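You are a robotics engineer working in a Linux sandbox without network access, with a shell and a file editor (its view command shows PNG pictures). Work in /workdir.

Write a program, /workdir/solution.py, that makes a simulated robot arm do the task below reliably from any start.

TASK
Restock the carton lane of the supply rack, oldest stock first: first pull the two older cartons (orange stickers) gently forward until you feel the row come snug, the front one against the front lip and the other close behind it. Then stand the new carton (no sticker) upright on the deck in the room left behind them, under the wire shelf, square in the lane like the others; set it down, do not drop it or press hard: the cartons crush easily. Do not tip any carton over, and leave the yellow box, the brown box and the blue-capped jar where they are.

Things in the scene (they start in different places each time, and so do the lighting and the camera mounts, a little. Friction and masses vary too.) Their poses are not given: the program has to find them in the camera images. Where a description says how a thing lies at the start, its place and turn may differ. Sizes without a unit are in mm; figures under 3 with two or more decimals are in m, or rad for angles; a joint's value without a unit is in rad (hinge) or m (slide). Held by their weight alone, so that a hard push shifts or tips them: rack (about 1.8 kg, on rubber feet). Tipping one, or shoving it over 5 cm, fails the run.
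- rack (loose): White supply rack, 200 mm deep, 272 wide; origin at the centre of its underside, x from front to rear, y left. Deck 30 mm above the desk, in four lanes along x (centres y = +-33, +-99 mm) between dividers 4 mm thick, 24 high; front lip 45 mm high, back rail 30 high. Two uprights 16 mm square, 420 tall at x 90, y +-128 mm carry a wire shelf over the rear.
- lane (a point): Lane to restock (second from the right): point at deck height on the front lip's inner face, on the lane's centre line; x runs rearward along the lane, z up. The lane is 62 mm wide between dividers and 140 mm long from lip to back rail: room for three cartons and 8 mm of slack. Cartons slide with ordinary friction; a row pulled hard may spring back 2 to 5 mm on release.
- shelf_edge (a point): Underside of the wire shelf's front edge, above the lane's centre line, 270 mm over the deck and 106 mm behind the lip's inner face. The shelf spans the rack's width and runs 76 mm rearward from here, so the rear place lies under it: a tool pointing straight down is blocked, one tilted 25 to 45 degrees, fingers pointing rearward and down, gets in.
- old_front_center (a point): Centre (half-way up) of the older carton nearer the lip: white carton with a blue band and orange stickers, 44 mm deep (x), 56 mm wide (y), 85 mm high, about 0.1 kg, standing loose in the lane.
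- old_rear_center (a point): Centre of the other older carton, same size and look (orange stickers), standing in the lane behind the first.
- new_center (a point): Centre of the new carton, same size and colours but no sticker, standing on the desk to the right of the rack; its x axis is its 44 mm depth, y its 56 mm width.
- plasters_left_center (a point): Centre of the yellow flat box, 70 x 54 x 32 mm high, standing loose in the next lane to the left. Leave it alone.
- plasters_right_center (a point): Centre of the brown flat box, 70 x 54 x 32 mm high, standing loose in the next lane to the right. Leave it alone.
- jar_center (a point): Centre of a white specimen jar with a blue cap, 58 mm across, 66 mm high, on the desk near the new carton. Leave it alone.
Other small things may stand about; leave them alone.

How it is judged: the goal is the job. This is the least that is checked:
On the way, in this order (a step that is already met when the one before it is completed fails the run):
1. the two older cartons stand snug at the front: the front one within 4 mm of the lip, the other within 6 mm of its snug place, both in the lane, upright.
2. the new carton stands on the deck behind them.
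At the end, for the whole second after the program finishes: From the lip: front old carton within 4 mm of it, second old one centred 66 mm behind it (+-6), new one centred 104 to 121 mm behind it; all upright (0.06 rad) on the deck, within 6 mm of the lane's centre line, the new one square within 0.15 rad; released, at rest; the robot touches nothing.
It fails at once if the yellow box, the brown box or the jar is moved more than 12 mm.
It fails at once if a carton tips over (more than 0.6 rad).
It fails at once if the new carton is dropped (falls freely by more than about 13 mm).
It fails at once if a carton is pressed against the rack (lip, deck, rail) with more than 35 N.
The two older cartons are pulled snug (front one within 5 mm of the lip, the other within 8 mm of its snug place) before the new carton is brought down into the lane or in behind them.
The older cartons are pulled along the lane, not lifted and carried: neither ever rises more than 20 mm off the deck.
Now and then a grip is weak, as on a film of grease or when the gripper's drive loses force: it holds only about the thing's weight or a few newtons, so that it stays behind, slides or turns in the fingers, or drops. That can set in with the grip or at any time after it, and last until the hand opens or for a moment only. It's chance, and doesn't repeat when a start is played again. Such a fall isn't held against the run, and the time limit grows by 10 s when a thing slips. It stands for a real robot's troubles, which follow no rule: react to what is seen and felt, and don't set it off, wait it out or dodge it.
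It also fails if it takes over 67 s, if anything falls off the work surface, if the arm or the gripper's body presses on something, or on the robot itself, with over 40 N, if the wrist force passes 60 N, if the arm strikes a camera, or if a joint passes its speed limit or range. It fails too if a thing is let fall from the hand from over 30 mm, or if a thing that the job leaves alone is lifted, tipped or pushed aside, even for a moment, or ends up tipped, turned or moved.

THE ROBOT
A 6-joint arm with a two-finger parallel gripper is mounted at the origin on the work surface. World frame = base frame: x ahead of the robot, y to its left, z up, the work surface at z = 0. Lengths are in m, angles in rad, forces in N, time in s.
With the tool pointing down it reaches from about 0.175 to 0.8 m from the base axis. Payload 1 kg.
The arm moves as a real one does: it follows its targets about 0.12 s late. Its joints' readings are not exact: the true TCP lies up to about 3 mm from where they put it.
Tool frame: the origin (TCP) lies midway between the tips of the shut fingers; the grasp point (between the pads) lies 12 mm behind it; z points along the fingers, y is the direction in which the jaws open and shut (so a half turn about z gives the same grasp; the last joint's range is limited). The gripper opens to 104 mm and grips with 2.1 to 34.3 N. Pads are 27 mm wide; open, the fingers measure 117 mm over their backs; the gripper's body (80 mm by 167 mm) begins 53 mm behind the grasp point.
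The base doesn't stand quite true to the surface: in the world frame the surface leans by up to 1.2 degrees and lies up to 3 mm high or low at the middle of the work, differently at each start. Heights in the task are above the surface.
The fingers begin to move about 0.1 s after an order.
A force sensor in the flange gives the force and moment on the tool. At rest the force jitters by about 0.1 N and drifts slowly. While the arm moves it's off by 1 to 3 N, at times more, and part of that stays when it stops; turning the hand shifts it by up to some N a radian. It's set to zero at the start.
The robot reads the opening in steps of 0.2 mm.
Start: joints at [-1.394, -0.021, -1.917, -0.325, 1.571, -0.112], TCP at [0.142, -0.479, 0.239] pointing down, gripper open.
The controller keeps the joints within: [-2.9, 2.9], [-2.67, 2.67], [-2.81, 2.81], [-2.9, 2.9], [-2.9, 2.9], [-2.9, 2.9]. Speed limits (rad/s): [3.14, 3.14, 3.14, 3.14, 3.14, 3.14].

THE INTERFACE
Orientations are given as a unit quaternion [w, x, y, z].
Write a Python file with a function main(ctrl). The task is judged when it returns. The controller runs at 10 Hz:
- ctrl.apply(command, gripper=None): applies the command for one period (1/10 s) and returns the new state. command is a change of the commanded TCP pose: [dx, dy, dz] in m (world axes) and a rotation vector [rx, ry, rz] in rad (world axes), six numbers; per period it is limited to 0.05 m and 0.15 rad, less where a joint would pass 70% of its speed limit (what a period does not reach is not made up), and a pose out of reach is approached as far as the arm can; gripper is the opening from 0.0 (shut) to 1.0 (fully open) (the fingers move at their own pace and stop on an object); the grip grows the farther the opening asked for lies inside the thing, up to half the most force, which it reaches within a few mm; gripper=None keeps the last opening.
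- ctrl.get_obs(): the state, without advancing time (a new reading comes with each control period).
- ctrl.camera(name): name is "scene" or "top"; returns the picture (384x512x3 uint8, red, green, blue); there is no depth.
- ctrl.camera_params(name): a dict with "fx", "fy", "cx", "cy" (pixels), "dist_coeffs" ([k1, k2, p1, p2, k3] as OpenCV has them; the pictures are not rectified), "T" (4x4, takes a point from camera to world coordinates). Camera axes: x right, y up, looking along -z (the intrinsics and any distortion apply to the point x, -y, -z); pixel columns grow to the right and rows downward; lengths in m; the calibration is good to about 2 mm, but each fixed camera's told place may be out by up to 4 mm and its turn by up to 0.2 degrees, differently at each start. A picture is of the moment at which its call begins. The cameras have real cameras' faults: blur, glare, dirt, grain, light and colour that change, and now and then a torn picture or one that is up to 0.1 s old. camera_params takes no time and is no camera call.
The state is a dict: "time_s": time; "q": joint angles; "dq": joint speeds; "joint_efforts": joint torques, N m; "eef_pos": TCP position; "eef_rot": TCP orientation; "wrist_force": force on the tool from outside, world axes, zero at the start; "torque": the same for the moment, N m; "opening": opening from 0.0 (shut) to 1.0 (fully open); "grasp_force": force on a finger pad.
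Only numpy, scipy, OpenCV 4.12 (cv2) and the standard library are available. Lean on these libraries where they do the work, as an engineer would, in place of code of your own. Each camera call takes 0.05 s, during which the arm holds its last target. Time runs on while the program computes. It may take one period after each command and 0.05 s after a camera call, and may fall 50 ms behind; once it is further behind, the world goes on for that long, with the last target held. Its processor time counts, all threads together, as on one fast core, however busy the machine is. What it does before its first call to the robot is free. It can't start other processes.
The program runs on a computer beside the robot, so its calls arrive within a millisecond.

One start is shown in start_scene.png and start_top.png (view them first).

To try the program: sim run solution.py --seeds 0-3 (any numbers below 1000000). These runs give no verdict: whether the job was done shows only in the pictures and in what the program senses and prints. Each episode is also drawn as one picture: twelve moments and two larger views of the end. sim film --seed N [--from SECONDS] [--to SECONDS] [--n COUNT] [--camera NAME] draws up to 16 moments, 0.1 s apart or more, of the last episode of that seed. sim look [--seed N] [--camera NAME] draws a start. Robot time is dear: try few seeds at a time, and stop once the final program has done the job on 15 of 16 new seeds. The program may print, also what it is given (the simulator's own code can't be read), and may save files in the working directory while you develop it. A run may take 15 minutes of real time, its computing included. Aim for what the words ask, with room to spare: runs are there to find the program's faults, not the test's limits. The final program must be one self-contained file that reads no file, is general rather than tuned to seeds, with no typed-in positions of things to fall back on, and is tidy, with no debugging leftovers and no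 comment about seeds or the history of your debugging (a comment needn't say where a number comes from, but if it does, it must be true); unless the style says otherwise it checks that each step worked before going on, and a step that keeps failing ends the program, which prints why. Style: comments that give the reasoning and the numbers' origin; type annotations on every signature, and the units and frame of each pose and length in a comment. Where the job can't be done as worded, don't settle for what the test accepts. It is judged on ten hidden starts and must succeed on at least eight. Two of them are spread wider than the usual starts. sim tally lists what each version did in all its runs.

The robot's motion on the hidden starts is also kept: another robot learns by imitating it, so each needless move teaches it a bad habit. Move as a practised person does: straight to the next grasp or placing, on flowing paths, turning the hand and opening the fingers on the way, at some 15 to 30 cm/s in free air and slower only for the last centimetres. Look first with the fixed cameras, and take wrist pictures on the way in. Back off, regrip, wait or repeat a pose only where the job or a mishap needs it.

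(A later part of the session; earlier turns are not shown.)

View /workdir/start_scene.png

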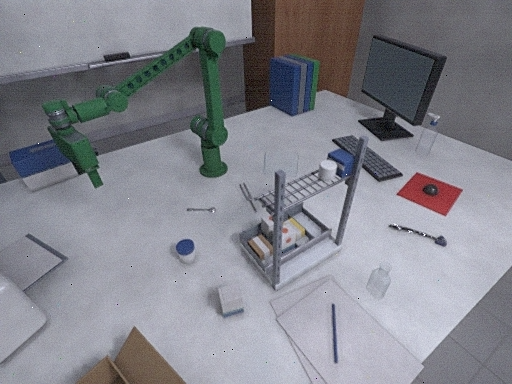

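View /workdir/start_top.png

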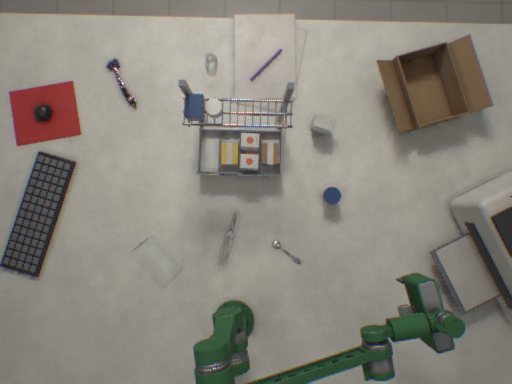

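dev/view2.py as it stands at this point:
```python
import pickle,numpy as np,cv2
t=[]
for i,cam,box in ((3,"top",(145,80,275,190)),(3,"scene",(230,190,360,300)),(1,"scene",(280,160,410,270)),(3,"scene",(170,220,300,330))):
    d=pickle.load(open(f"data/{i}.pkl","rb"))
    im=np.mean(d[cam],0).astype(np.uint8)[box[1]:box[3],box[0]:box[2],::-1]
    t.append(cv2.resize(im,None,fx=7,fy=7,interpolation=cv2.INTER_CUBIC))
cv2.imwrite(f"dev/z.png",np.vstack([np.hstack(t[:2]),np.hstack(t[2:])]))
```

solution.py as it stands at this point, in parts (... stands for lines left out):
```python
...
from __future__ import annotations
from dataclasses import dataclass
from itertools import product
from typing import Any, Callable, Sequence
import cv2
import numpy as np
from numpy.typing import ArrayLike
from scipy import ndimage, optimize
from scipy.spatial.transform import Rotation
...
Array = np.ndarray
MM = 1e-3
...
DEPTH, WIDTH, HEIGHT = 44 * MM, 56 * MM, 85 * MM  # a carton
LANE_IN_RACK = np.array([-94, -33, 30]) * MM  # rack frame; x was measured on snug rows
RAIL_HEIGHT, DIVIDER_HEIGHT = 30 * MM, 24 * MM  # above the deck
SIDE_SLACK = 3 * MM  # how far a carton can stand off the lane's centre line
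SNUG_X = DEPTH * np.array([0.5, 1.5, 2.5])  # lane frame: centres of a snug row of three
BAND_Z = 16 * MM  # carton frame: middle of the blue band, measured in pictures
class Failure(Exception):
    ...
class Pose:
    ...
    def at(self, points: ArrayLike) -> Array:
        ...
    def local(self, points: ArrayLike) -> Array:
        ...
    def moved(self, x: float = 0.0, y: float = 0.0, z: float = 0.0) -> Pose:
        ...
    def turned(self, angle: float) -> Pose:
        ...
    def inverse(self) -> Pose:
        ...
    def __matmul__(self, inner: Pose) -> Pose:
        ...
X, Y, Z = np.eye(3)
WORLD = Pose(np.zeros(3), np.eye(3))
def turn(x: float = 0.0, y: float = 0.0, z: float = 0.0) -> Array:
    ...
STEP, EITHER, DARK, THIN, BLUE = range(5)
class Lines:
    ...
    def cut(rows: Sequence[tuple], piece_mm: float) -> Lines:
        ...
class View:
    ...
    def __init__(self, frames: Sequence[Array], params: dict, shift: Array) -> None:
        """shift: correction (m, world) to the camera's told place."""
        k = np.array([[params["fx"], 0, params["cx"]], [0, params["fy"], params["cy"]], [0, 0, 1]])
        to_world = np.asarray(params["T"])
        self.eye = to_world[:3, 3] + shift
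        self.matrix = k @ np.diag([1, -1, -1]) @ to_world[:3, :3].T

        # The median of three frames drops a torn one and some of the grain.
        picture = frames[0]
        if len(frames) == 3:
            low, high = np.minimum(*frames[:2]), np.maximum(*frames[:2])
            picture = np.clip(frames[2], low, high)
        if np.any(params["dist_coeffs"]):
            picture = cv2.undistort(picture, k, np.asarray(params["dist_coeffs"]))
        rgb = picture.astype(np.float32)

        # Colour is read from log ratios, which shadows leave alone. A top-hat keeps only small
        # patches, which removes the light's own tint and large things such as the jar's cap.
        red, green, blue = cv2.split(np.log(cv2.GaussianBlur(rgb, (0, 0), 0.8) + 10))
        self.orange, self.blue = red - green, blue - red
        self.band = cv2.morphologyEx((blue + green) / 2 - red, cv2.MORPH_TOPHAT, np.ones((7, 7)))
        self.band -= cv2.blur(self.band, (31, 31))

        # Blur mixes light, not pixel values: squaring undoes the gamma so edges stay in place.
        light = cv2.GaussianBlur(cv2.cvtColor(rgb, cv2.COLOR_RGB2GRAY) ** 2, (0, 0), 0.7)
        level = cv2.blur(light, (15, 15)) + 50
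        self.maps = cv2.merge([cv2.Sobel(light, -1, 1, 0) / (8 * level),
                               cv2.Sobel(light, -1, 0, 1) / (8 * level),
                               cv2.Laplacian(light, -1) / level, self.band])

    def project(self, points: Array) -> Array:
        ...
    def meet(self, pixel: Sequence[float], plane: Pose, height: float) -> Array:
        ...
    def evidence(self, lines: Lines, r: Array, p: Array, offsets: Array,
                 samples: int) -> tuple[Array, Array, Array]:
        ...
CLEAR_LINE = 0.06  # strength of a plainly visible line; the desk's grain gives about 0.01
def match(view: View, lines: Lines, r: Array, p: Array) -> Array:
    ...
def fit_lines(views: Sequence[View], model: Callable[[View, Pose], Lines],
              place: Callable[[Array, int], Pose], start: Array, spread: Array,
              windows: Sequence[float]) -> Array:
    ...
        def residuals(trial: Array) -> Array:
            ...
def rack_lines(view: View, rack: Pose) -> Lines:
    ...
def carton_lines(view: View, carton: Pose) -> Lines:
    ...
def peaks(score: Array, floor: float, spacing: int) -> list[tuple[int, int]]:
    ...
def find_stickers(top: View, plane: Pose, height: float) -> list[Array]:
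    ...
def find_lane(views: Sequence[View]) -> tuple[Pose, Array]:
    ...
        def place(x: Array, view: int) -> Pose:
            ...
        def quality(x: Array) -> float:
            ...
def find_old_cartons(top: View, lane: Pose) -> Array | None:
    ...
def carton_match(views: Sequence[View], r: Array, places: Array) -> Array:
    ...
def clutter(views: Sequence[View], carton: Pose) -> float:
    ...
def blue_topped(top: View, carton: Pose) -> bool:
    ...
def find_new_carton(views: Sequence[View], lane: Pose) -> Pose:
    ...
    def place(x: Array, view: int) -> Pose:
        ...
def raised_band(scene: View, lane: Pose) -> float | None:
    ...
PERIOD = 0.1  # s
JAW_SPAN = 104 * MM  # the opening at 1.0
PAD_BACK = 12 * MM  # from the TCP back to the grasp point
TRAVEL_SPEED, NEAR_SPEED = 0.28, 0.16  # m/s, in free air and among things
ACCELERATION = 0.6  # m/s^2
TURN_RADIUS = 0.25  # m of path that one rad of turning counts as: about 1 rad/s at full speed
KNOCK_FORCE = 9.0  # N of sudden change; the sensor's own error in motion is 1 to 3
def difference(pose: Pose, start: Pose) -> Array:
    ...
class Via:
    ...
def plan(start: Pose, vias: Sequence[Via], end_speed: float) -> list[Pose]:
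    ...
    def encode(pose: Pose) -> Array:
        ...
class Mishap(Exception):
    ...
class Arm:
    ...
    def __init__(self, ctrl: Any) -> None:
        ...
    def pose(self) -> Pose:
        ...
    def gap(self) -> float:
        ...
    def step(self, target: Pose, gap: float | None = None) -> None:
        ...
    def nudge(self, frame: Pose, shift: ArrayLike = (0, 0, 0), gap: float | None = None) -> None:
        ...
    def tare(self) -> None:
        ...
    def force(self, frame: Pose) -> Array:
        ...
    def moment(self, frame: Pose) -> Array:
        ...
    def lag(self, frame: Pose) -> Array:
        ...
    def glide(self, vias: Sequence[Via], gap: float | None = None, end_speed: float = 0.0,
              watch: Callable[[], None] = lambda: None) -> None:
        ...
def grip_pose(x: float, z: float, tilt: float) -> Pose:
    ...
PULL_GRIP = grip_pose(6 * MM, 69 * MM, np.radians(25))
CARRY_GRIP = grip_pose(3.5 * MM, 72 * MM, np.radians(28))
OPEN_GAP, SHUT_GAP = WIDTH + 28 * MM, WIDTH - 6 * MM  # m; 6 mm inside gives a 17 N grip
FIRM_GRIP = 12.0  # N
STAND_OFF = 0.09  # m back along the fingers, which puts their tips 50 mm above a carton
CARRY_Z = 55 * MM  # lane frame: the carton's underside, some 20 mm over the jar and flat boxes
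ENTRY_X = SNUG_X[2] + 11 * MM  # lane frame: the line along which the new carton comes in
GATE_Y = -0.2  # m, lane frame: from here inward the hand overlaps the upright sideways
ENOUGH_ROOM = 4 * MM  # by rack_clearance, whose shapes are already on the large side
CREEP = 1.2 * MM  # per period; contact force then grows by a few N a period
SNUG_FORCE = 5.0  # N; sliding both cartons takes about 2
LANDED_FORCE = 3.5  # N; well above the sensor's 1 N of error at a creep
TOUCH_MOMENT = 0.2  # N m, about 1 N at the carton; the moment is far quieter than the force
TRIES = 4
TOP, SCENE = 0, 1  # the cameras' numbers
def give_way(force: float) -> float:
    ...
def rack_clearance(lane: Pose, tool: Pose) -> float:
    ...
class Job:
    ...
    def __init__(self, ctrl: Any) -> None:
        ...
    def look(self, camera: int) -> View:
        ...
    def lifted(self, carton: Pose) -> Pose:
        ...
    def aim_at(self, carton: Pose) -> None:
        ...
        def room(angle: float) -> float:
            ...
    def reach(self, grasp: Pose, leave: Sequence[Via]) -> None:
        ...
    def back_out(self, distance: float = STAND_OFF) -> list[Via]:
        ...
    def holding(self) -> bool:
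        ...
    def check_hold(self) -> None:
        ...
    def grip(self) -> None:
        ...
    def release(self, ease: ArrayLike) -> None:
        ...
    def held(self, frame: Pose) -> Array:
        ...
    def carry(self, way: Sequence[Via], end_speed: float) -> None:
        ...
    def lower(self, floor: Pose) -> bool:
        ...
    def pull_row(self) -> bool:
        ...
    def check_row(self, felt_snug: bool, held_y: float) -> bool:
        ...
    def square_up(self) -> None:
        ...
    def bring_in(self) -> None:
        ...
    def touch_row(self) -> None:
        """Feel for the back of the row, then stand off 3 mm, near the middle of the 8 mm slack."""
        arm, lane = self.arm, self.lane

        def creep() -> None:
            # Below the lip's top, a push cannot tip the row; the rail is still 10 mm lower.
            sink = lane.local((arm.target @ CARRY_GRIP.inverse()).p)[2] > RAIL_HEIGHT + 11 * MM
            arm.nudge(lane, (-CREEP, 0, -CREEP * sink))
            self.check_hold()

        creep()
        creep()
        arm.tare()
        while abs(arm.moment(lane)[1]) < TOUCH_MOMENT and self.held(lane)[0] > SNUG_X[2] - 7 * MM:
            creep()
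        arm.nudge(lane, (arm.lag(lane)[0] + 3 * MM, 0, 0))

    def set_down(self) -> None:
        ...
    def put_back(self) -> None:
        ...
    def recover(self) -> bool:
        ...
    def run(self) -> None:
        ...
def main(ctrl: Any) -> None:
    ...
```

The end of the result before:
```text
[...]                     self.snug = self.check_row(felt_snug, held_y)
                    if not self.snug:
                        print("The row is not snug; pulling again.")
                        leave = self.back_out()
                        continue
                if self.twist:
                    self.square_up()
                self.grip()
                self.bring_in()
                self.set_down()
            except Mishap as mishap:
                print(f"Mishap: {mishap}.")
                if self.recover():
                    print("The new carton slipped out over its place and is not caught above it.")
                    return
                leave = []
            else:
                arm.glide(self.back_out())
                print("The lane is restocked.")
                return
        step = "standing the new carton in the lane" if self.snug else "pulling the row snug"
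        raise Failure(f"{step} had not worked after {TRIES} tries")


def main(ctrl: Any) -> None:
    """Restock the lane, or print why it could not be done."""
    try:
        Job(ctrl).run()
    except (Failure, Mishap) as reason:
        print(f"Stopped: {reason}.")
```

```bash
cd /workdir; python3 - <<'E'
s=open('solution.py').read()
def rep(a,b):
    global s
    assert s.count(a)==1,(s.count(a),a); s=s.replace(a,b)
rep("> SNUG_X[2] - 7 * MM:","> SNUG_X[2] - 9 * MM:")
rep('''        picture = frames[0]
        if len(frames) == 3:
            low, high = np.minimum(*frames[:2]), np.maximum(*frames[:2])
            picture = np.clip(frames[2], low, high)
''','''        first, second, third = frames
        picture = np.clip(third, np.minimum(first, second), np.maximum(first, second))
''')
rep('''"""shift: correction (m, world) to the camera's told place."""''','''"""From three frames; shift is a correction (m, world) to the camera's told place."""''')
open('solution.py','w').write(s)
exec(s)
import pickle
print([round(float(np.median(abs(View(d[c][:3],d[c+"_p"],np.zeros(3)).maps[200:300,130:230,0]))),3) for i in (0,1,2,3,45,50) for d in [pickle.load(open(f"data/{i}.pkl","rb"))] for c in ("top","scene")])
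E
sed -n 305,470p solution.py | head -120; sim run solution.py --seeds 100-107 | grep -v printed
```

```text
[0.005, 0.012, 0.005, 0.009, 0.007, 0.006, 0.005, 0.006, 0.005, 0.018, 0.007, 0.007]
    spots = []
    for column, row in peaks(score[6:-6, 6:-6], 0.05, 9)[:8]:
        patch = top.orange[row + 1:row + 12, column + 1:column + 12]
        level = 0.4 * patch.max() + 0.6 * np.median(patch)
        down, right = ndimage.center_of_mass(np.clip(patch - level, 0, None))
        spots.append(top.meet((column + 1 + right, row + 1 + down), plane, height))
    return spots


def find_lane(views: Sequence[View]) -> tuple[Pose, Array]:
    """The lane's pose (world), and the shift of each camera (m, world) that makes them agree."""
    # Two stickers one behind the other give the lane roughly: the strongest such pair is used.
    spots = find_stickers(views[0], WORLD, LANE_IN_RACK[2] + HEIGHT)
    pairs = [(i + j, a, b) for (i, a), (j, b) in product(enumerate(spots), repeat=2)
             if 0.038 < np.linalg.norm(b - a) < 0.105 and b[0] - a[0] > abs(b[1] - a[1])]
    for _, front, rear in sorted(pairs, key=lambda pair: pair[0]):
        heading = np.arctan2(rear[1] - front[1], rear[0] - front[0])
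        middle = (front + rear) / 2 * [1, 1, 0]

        # The pair's middle lies 44 to 96 mm behind the lip, and its heading may be 0.12 rad off.
        slides = np.array(list(product(np.arange(-4, 57, 3), (27, 30, 33, 36, 39), [0]))) * MM
        trials = []
        for yaw in heading + np.linspace(-0.14, 0.14, 15):
            r = turn(z=yaw)
            places = middle + slides @ r.T
            score = sum(match(v, rack_lines(v, Pose(middle, r)), r, places) for v in views)
            trials.append((score.max(), *places[score.argmax()], yaw))

        # x: rack's place (3), yaw, the desk's lean (2), and each camera's error of place (2 x 3).
        def place(x: Array, view: int) -> Pose:
            error = x[6 + 3 * view:9 + 3 * view]
            return Pose(x[:3] - error, turn(x[4], x[5]) @ turn(z=x[3]))

        def quality(x: Array) -> float:
            poses = [place(x, i) for i in range(len(views))]
            return np.mean([match(v, rack_lines(v, q), q.r, q.p[None])
                            for v, q in zip(views, poses)])

        # The prior's spreads are about half the limits that the task states.
        spread = np.r_[1, 1, 3 * MM, 1, 0.012, 0.012, np.full(6, 2.5 * MM)]
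        starts = [np.r_[trial[1:], np.zeros(8)] for trial in sorted(trials, reverse=True)[:3]]
        x = max((fit_lines(views, rack_lines, place, s, spread, (3, 2.5, 2, 1.5, 1, 1, .7, .7))
                 for s in starts), key=quality)
        if quality(x) > 0.5:
            rack = Pose(x[:3], place(x, 0).r)
            return rack.moved(*LANE_IN_RACK), x[6:].reshape(2, 3)
    raise Failure("the rack with its two stickered cartons is not to be seen")


def find_old_cartons(top: View, lane: Pose) -> Array | None:
    """Centres of the older cartons' tops (m, lane frame), front one first; None if not seen."""
    spots = [lane.local(spot) for spot in find_stickers(top, lane, HEIGHT)]
    inside = [q for q in spots if abs(q[1]) < 10 * MM and 10 * MM < q[0] < 130 * MM][:2]
    return np.array(sorted(inside, key=lambda q: q[0])) if len(inside) == 2 else None


def carton_match(views: Sequence[View], r: Array, places: Array) -> Array:
    """How well a carton turned by r shows at each of places (m, world), up to 1."""
    pose = Pose(places.mean(axis=0), r)
    shares = [(len(lines.kind), match(view, lines, r, places))
              for view in views for lines in [carton_lines(view, pose)]]
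    return sum(count * share for count, share in shares) / sum(count for count, _ in shares)


def clutter(views: Sequence[View], carton: Pose) -> float:
    """Share of a carton's top (pose: world) that shows edges. Clutter fits any outline fairly
    well, but only a real carton has a plain top."""
    top = HEIGHT / MM
    rows = [((-10, y, top), (10, y, top), Y, EITHER) for y in (-12, -4, 4, 12)]
    rows += [((x, -14, top), (x, 14, top), X, EITHER) for x in (-8, 0, 8)]
    lines = Lines.cut(rows, 10)
    return float(np.mean([match(view, lines, carton.r, carton.p[None]) for view in views]))


def blue_topped(top: View, carton: Pose) -> bool:
    """Whether a supposed carton (pose: world) is really the jar, which is much the same size."""
    points = [(x * MM, y * MM, HEIGHT) for x, y in product((-16, 0, 16), repeat=2)]
    pixels = top.project(carton.at(points)).astype(np.float32)[None]
    tint = cv2.remap(top.blue, pixels, None, cv2.INTER_LINEAR) - np.median(top.blue[::8, ::8])
    return bool(tint.max() > 0.25)  # measured: a carton gives under 0.1, the cap about 0.5


def find_new_carton(views: Sequence[View], lane: Pose) -> Pose:
    """The pose (world) of the carton standing on the desk, its x axis away from the robot.

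    White on white, it can vanish from above, but the side camera shows its blue band.
    """
    desk = lane.moved(z=-LANE_IN_RACK[2])
    scene = views[1]
    grid = np.array(list(product(np.arange(-32, 33, 4), np.arange(-32, 33, 4), [0]))) * MM
    searches = []
    for pixel in peaks(cv2.GaussianBlur(scene.band, (0, 0), 1.5), 0.02, 15):
        band = desk.local(scene.meet(pixel, desk, BAND_Z))
        away = (band - desk.local(scene.eye)) * [1, 1, 0]
        centre = band * [1, 1, 0] + DEPTH / 2 * away / np.linalg.norm(away)
        x, y, _ = desk.at(centre)
        # It stands within reach and right of the rack, whose side is at y = -103 mm.
        if centre[1] < -0.12 and x > 0.15 and 0.3 < np.hypot(x, y) < 0.85:
            searches.append(desk.at(centre + grid))

    # x: place (3) and yaw on the desk, and what is left of the cameras' disagreement (2).
    def place(x: Array, view: int) -> Pose:
        return desk @ Pose(x[:3] + (view - 0.5) * np.r_[x[4:], 0], turn(z=x[3]))

    spread = np.array([1, 1, 2 * MM, 1, 2 * MM, 2 * MM])
    fits = []
    for places in searches[:6]:
        trials = []
        for yaw in np.linspace(-np.pi / 2, np.pi / 2, 15, endpoint=False):
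            score = carton_match(views, desk.r @ turn(z=yaw), places)
            trials.append((score.max(), *desk.local(places[score.argmax()]), yaw))
        for trial in sorted(trials, reverse=True)[:4]:
            start = np.r_[trial[1:], 0, 0]
            x = fit_lines(views, carton_lines, place, start, spread, (1.5, 1.2, 1, 1, .7, .7, .7))
            carton = desk @ Pose(x[:3], turn(z=x[3]))
            if carton.r[:, 0] @ carton.p < 0:
                carton = carton.turned(np.pi)
            quality = carton_match(views, carton.r, carton.p[None])[0] - clutter(views, carton) / 2
            if not blue_topped(views[0], carton):
                fits.append((quality, carton))
seed 100: ran (22.98 s, 0.93 s of it while the program computed)
  peaks (forces smoothed over 0.04 s; joint_speed as a share of its limit): {'wrist_N': 7.02, 'joint_speed': 0.23}
    Older cartons seen 20.3 and 64.9 mm behind the lip; the row felt snug.
    Mishap: the carton is not in the fingers.
    New carton set down +0.5 mm from the expected height; the landing was felt.
    The lane is restocked.
seed 101: ran (24.02 s, 1.27 s of it while the program computed)
  peaks (forces smoothed over 0.04 s; joint_speed as a share of its limit): {'wrist_N': 6.84, 'joint_speed': 0.2}
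    Older cartons seen 22.5 and 66.2 mm behind the lip; the row felt snug.
    Mishap: the carton is not in the fingers.
    New carton set down +0.9 mm from the expected height; the landing was felt.
    The lane is restocked.
seed 102: ran (24.88 s, 1.23 s of it while the program computed)
  peaks (forces smoothed over 0.04 s; joint_speed as a share of its limit): {'wrist_N': 8.64, 'joint_speed': 0.35}
    Older cartons seen 22.0 and 66.2 mm behind the lip; the row felt snug.
    Mishap: the carton is not in the fingers.
    New carton set down +0.2 mm from the expected height; the landing was felt.
    The lane is restocked.
seed 103: ran (18.32 s, 0.57 s of it while the program computed)
  peaks (forces smoothed over 0.04 s; joint_speed as a share of its limit): {'wrist_N': 6.47, 'joint_speed': 0.21}
    Older cartons seen 20.4 and 64.5 mm behind the lip; the row felt snug.
    New carton set down -1.1 mm from the expected height; the landing was felt.
    The lane is restocked.
seed 104: ran (18.15 s, 0.5 s of it while the program computed)
  peaks (forces smoothed over 0.04 s; joint_speed as a share of its limit): {'wrist_N': 7.71, 'joint_speed': 0.22}
    Older cartons seen 20.3 and 64.2 mm behind the lip; the row felt snug.
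    New carton set down -0.3 mm from the expected height; the landing was felt.
    The lane is restocked.
seed 105: ran (30.58 s, 0.68 s of it while the program computed)
  peaks (forces smoothed over 0.04 s; joint_speed as a share of its limit): {'wrist_N': 8.41, 'joint_speed': 0.22}
    Older cartons seen 35.4 and 102.8 mm behind the lip; the row did not feel snug.
    The row is not snug; pulling again.
    Older cartons seen 21.9 and 66.1 mm behind the lip; the row felt snug.
    New carton set down -0.5 mm from the expected height; the landing was felt.
    The lane is restocked.
seed 106: ran (20.21 s, 0.66 s of it while the program computed)
  peaks (forces smoothed over 0.04 s; joint_speed as a share of its limit): {'wrist_N': 7.29, 'joint_speed': 0.19}
    Older cartons seen 20.2 and 64.1 mm behind the lip; the row felt snug.
    New carton set down -0.8 mm from the expected height; the landing was felt.
    The lane is restocked.
seed 107: ran (19.0 s, 0.55 s of it while the program computed)
  peaks (forces smoothed over 0.04 s; joint_speed as a share of its limit): {'wrist_N': 6.55, 'joint_speed': 0.21}
    Older cartons seen 20.3 and 64.4 mm behind the lip; the row felt snug.
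    New carton set down +0.8 mm from the expected height; the landing was felt.
    The lane is restocked.
seed 100 drawn, picture: /workdir/pics/film_78_100.png
seed 101 drawn, picture: /workdir/pics/film_78_101.png
seed 102 drawn, picture: /workdir/pics/film_78_102.png
seed 103 drawn, picture: /workdir/pics/film_78_103.png
seed 104 drawn, picture: /workdir/pics/film_78_104.png
seed 105 drawn, picture: /workdir/pics/film_78_105.png
seed 106 drawn, picture: /workdir/pics/film_78_106.png
seed 107 drawn, picture: /workdir/pics/film_78_107.png
8 run
```

```bash
cd /workdir; for s in 100 101 102; do sim film --seed $s --from 9.2 --to 13.7 --n 16; done; sim tally | tail -n 3
```

```text
picture: /workdir/pics/part_1_100.png
picture: /workdir/pics/part_2_101.png
picture: /workdir/pics/part_3_102.png
version 11, dev/try2.py: 3 runs, on seeds 43,45,47; peak wrist force 8 N, highest fall 28 mm, largest shift of a thing to be left alone 1 mm
version 12, dev/try2.py: 1 runs, on seeds 43; peak wrist force 7 N, highest fall 0 mm, largest shift of a thing to be left alone 0 mm
version 13, solution.py as it stands: 8 runs, on seeds 100-107; peak wrist force 9 N, highest fall 0 mm, largest shift of a thing to be left alone 1 mm
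```

View /workdir/pics/part_1_100.png

View /workdir/pics/part_2_101.png

View /workdir/pics/part_3_102.png

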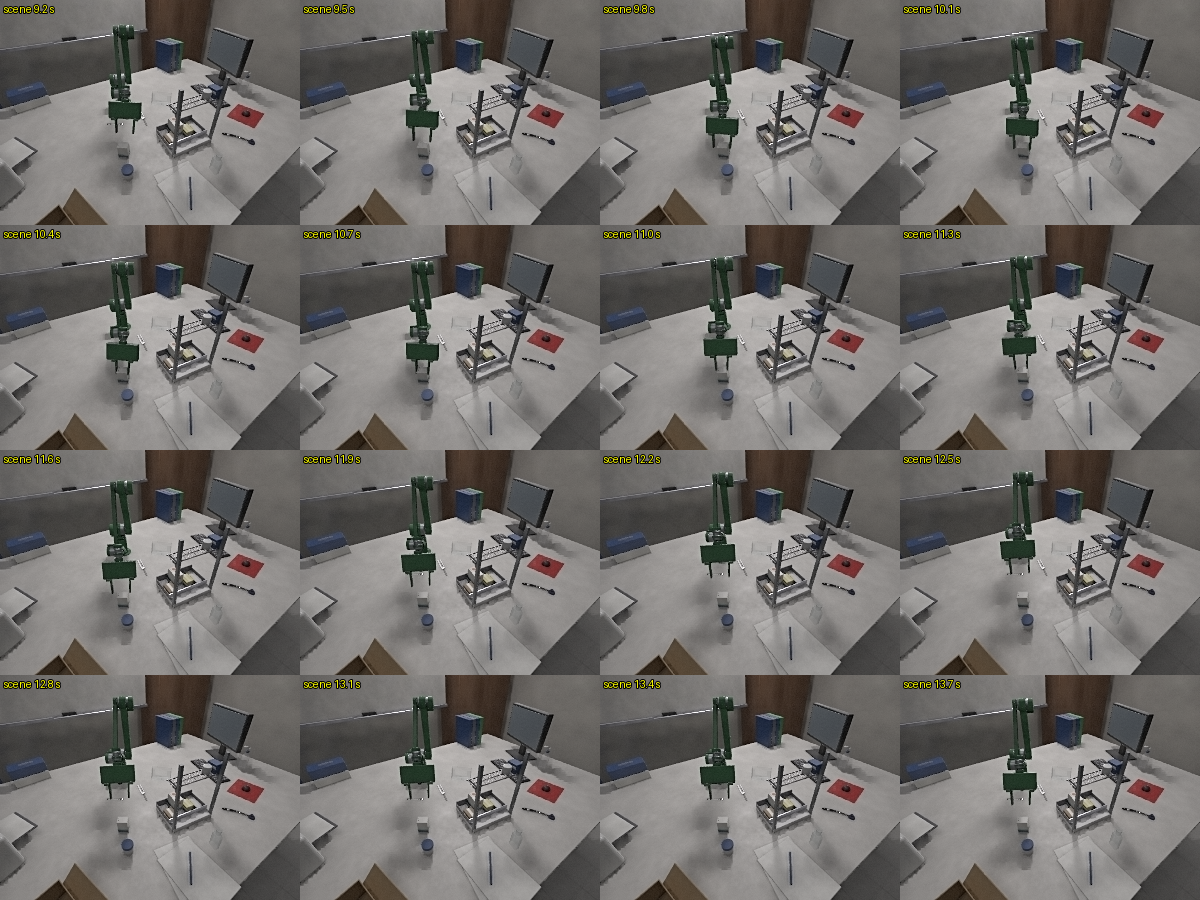

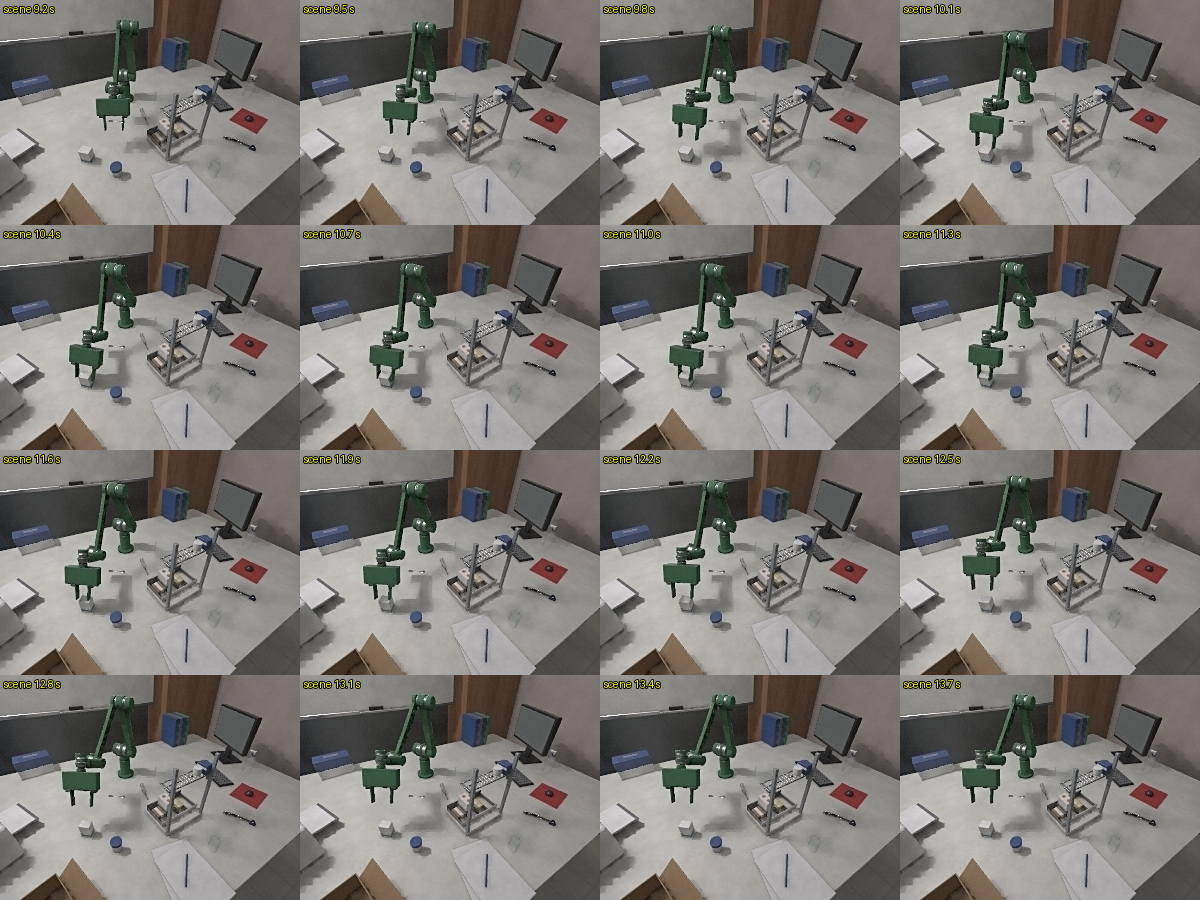

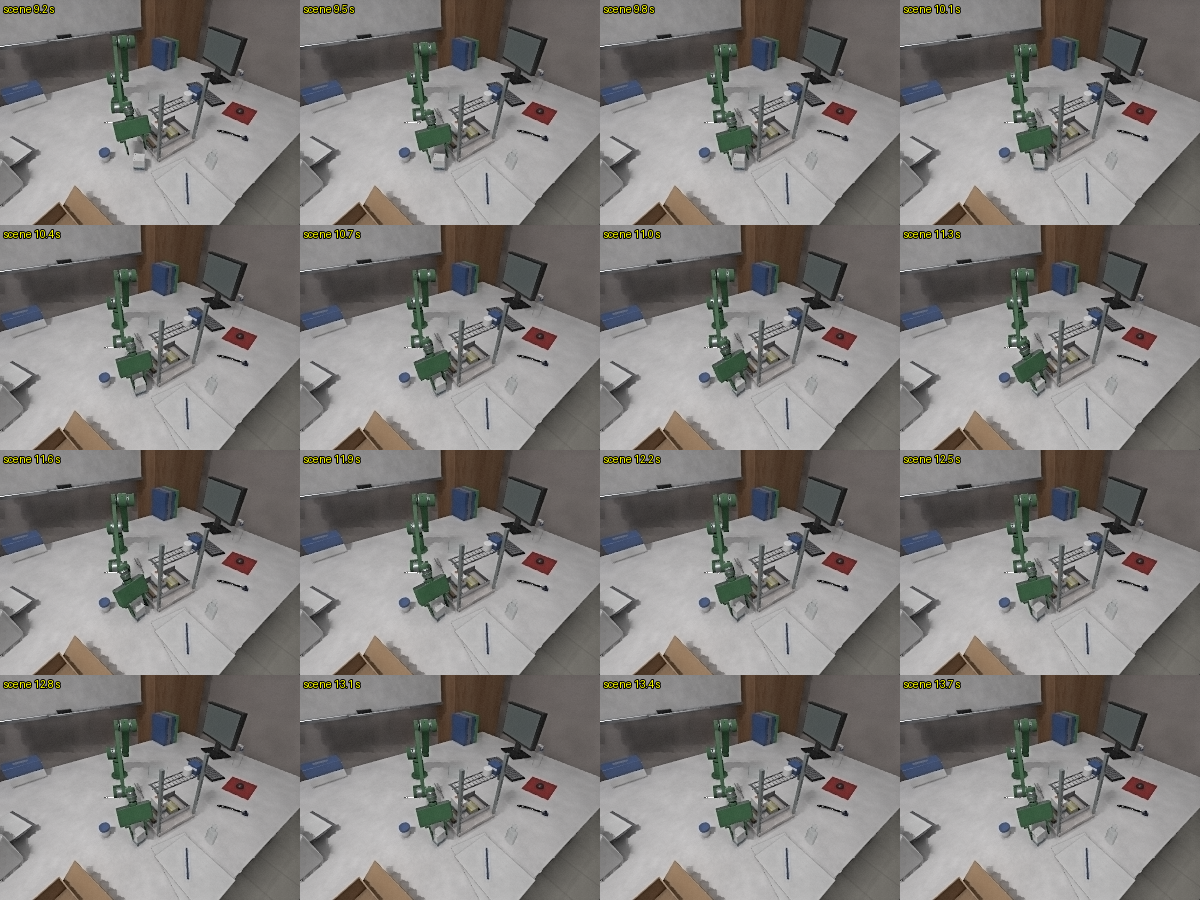

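```bash
cd /workdir; cat >> dev/wrap.py <<'E'
_wrap("square_up"); _wrap("aim_at",lambda s,r,a:(s.lane.local(a[0].p)*1e3,round(float(np.degrees(difference(a[0],s.lane)[5])),1),np.degrees(s.twist)))
E
cat solution.py dev/wrap.py > dev/try.py; sim run dev/try.py --seeds 100,102 | grep -v -E "printed|drawn" | tee dev/out.txt; k=$(grep " id " dev/out.txt | tail -n1 | awk '{print $2}'); awk '$1>9.4 && $1<14' logs/$k.txt
```

```text
seed 100: ran (18.76 s, 0.41 s of it while the program computed)
  peaks (forces smoothed over 0.04 s; joint_speed as a share of its limit): {'wrist_N': 7.24, 'joint_speed': 0.21}
    id 4294692
    aim_at (array([  47.4, -333.6,  -30.6]), -32.2, np.float64(0.0))
    __init__ (array([ 43.4,  -0.4, 106.7,  -0.9]), array([  47.4, -333.6,  -30.6]), -32)
    Older cartons seen 20.7 and 64.6 mm behind the lip; the row felt snug.
    check_row (True, True, array([20.7,  0.9, 64.6, -1.4]), 2.9)
    touch_row [106.2   2.3  40.6]
    lower (True, array([109.5,   3.5,  -0.3]), array([-1.0, -0.1,  4.1]), array([2.2, 0.5, 1.9]), 17.1)
    New carton set down -0.3 mm from the expected height; the landing was felt.
    The lane is restocked.
seed 102: ran (20.56 s, 0.61 s of it while the program computed)
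  peaks (forces smoothed over 0.04 s; joint_speed as a share of its limit): {'wrist_N': 8.53, 'joint_speed': 0.2}
    id 3960397
    aim_at (array([ 162.5, -201.2,  -30.8]), -35.0, np.float64(24.000000000000004))
    __init__ (array([ 39.5,  -0.3, 114.3,   0.1]), array([ 162.5, -201.2,  -30.8]), -10)
    Older cartons seen 20.9 and 64.9 mm behind the lip; the row felt snug.
    check_row (True, True, array([20.9,  0.4, 64.9, -0.7]), -0.8)
    touch_row [108.7  -0.7  40.8]
    lower (True, array([113.0,  -1.0,  -0.4]), array([-1.7, -0.2,  5.1]), array([ 0.2, -1.1,  0.9]), 16.9)
    New carton set down -0.4 mm from the expected height; the landing was felt.
    The lane is restocked.
2 run
  9.7 square_up cmd[ 171.5 -203.0   30.6] eef[ 172.1 -202.9   30.9] F[-0.5  0.4  0.0] M[ 0.4  0.2 -0.1] gap83.9 g0.0
  9.8 square_up cmd[ 171.5 -203.0   30.6] eef[ 172.3 -202.6   30.8] F[-0.4  0.1  0.3] M[ 0.4  0.0 -0.1] gap70.3 g0.0
  9.9 square_up cmd[ 171.5 -203.0   30.6] eef[ 172.3 -202.7   30.7] F[-0.9  0.1  0.8] M[ 0.2  0.8 -0.1] gap68.1 g17.1
 10.0 square_up cmd[ 171.5 -203.0   30.6] eef[ 172.4 -202.7   30.7] F[-1.4  0.3  1.0] M[ 0.3  0.8 -0.3] gap68.1 g17.1
 10.1 square_up cmd[ 171.5 -202.9   30.6] eef[ 172.4 -202.7   30.8] F[-1.2  0.3  0.8] M[-0.4  0.6 -0.5] gap68.1 g17.1
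 10.2 square_up cmd[ 171.5 -202.6   30.6] eef[ 172.5 -202.5   30.7] F[-0.6  0.0  0.8] M[-0.8  0.3 -0.2] gap68.1 g17.1
 10.3 square_up cmd[ 171.5 -202.1   30.6] eef[ 172.8 -202.2   30.7] F[-1.1 -0.1  2.3] M[-0.9 -0.6 -0.5] gap68.1 g17.1
 10.4 square_up cmd[ 171.5 -201.6   30.6] eef[ 173.1 -202.0   30.7] F[-1.5 -0.5  2.9] M[-0.8 -1.4 -0.4] gap68.1 g17.1
 10.5 square_up cmd[ 171.5 -201.1   30.6] eef[ 173.2 -201.5   30.7] F[-0.5  0.4  3.0] M[-0.9 -1.6 -0.4] gap68.1 g17.1
 10.6 square_up cmd[ 171.5 -200.5   30.6] eef[ 173.2 -201.0   30.7] F[-0.3 -0.1  3.2] M[-1.0 -1.8 -0.2] gap68.1 g17.1
 10.7 square_up cmd[ 171.5 -200.0   30.6] eef[ 173.2 -200.4   30.7] F[-1.1 -0.6  3.0] M[-0.6 -1.8 -0.2] gap68.1 g17.1
 10.8 square_up cmd[ 171.5 -199.5   30.6] eef[ 173.2 -199.8   30.7] F[0.9 0.1 3.0] M[-0.5 -2.0 -0.3] gap68.1 g17.1
 10.9 square_up cmd[ 171.4 -199.3   30.6] eef[ 173.2 -199.4   30.7] F[-0.1 -0.0  2.8] M[-0.4 -1.8 -0.3] gap68.1 g17.1
 11.0 square_up cmd[ 171.4 -199.2   30.6] eef[ 173.2 -199.1   30.7] F[-0.1 -0.2  2.4] M[-0.2 -1.8 -0.2] gap68.1 g17.1
 11.1 release   cmd[ 171.4 -199.2   30.6] eef[ 173.0 -198.9   30.7] F[0.7 0.1 3.0] M[-0.3 -2.8 -0.5] gap68.1 g17.1
 11.2 release   cmd[ 171.4 -199.2   30.6] eef[ 172.9 -198.8   30.7] F[ 1.1 -0.4  2.8] M[-0.9 -3.2 -0.6] gap68.1 g17.1
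 11.3 release   cmd[ 171.4 -199.2   30.6] eef[ 172.4 -198.0   29.6] F[ 0.0 -0.0  0.2] M[-0.7 -0.1  0.1] gap80.7 g0.0
 11.4 square_up cmd[ 171.4 -199.3   30.6] eef[ 172.7 -196.5   29.6] F[0.3 0.7 0.1] M[0.2 0.1 0.5] gap83.5 g0.0
 11.5 square_up cmd[ 171.5 -199.5   30.6] eef[ 172.5 -198.2   30.2] F[ 0.2  0.5 -0.1] M[-0.8  0.0  0.2] gap83.9 g0.0
 11.6 square_up cmd[ 171.5 -200.0   30.6] eef[ 172.4 -199.6   31.2] F[ 0.1  0.6 -0.6] M[-0.5  0.2  0.1] gap83.9 g0.0
 11.7 square_up cmd[ 171.5 -200.5   30.6] eef[ 172.5 -200.6   32.1] F[0.4 0.4 0.0] M[-0.5  0.2  0.0] gap83.9 g0.0
 11.8 square_up cmd[ 171.5 -201.1   30.6] eef[ 172.6 -200.8   32.1] F[-0.1 -0.6 -0.2] M[-0.3  0.3  0.1] gap83.9 g0.0
 11.9 square_up cmd[ 171.5 -201.6   30.6] eef[ 172.8 -200.4   32.1] F[-1.0  0.9 -0.8] M[-0.1  0.3  0.2] gap83.9 g0.0
 12.0 square_up cmd[ 171.5 -202.1   30.6] eef[ 172.8 -201.0   32.1] F[ 0.4  0.6 -1.5] M[-0.1  0.2 -0.1] gap83.9 g0.0
 12.1 square_up cmd[ 171.5 -202.6   30.6] eef[ 172.8 -201.5   32.1] F[-0.9  0.4 -0.5] M[ 0.1  0.0 -0.1] gap83.9 g0.0
 12.2 square_up cmd[ 171.5 -202.9   30.6] eef[ 172.8 -201.8   32.1] F[ 0.1 -0.3 -0.1] M[0.1 0.3 0.1] gap83.9 g0.0
 12.3 square_up cmd[ 171.5 -203.0   30.6] eef[ 172.9 -202.1   32.1] F[-0.3  0.2 -0.3] M[ 0.3  0.0 -0.0] gap83.9 g0.0
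 12.4 grip      cmd[ 171.5 -203.0   30.6] eef[ 172.8 -202.2   31.7] F[-0.3 -0.6 -0.4] M[ 0.5 -0.0  0.0] gap83.9 g0.0
 12.5 grip      cmd[ 171.5 -203.0   30.6] eef[ 172.6 -202.3   31.2] F[-0.4  0.3 -0.2] M[0.4 0.2 0.1] gap70.3 g0.0
 12.6 grip      cmd[ 171.5 -203.0   30.6] eef[ 172.5 -202.3   30.9] F[-0.1 -0.1  0.1] M[-0.0  0.1  0.1] gap66.4 g0.0
 12.7 grip      cmd[ 171.5 -203.0   30.6] eef[ 172.5 -202.3   30.7] F[-0.3  0.4  0.3] M[-0.1  0.3  0.0] gap60.0 g0.0
 12.8 grip      cmd[ 171.5 -203.0   30.6] eef[ 172.4 -202.4   30.6] F[-0.5  0.1  0.5] M[-0.0  0.5 -0.1] gap56.6 g16.9
 12.9 bring_in  cmd[ 170.6 -202.9   32.9] eef[ 172.4 -202.4   30.6] F[ 0.5 -0.2  1.3] M[-0.8 -1.6 -0.3] gap56.6 g16.9
 13.0 bring_in  cmd[ 167.8 -202.8   39.7] eef[ 170.6 -201.2   30.7] F[ 0.4  0.3 -1.9] M[0.4 1.5 0.1] gap56.6 g16.9
 13.1 bring_in  cmd[ 163.2 -202.5   51.0] eef[ 167.5 -200.6   36.1] F[-0.1 -0.2 -2.9] M[0.3 1.6 0.1] gap56.6 g16.9
 13.2 bring_in  cmd[ 158.1 -202.3   63.6] eef[ 164.0 -200.9   47.7] F[ 0.6 -0.6 -1.9] M[-0.1  1.3  0.0] gap56.6 g16.9
 13.3 bring_in  cmd[ 153.0 -202.0   76.3] eef[ 159.3 -201.0   60.2] F[-0.1 -0.1 -0.8] M[-0.1  1.3  0.1] gap56.6 g16.9
 13.4 bring_in  cmd[ 147.8 -201.8   89.0] eef[ 154.2 -201.2   73.3] F[ 0.1  0.0 -1.4] M[-0.0  1.5  0.1] gap56.6 g16.9
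 13.5 bring_in  cmd[ 142.0 -201.4  102.3] eef[ 148.9 -201.2   86.4] F[ 1.5 -0.6 -2.6] M[-0.3  1.4  0.0] gap56.6 g16.9
 13.6 bring_in  cmd[ 137.5 -201.1  111.6] eef[ 143.6 -201.3   99.5] F[-0.7 -0.3 -1.8] M[-0.4  1.3  0.1] gap56.6 g16.9
 13.7 bring_in  cmd[ 134.3 -200.8  116.1] eef[ 139.0 -201.1  109.4] F[ 0.2 -0.2 -1.6] M[-0.2  1.5  0.1] gap56.6 g16.9
 13.8 bring_in  cmd[ 132.3 -199.1  116.4] eef[ 135.6 -200.7  114.9] F[ 0.3 -0.1 -2.2] M[-0.7  1.4 -0.1] gap56.6 g16.9
 13.9 bring_in  cmd[ 131.1 -191.7  116.2] eef[ 132.8 -199.5  116.4] F[ 0.3 -0.5 -1.0] M[-0.7  1.3 -0.0] gap56.6 g16.9
```

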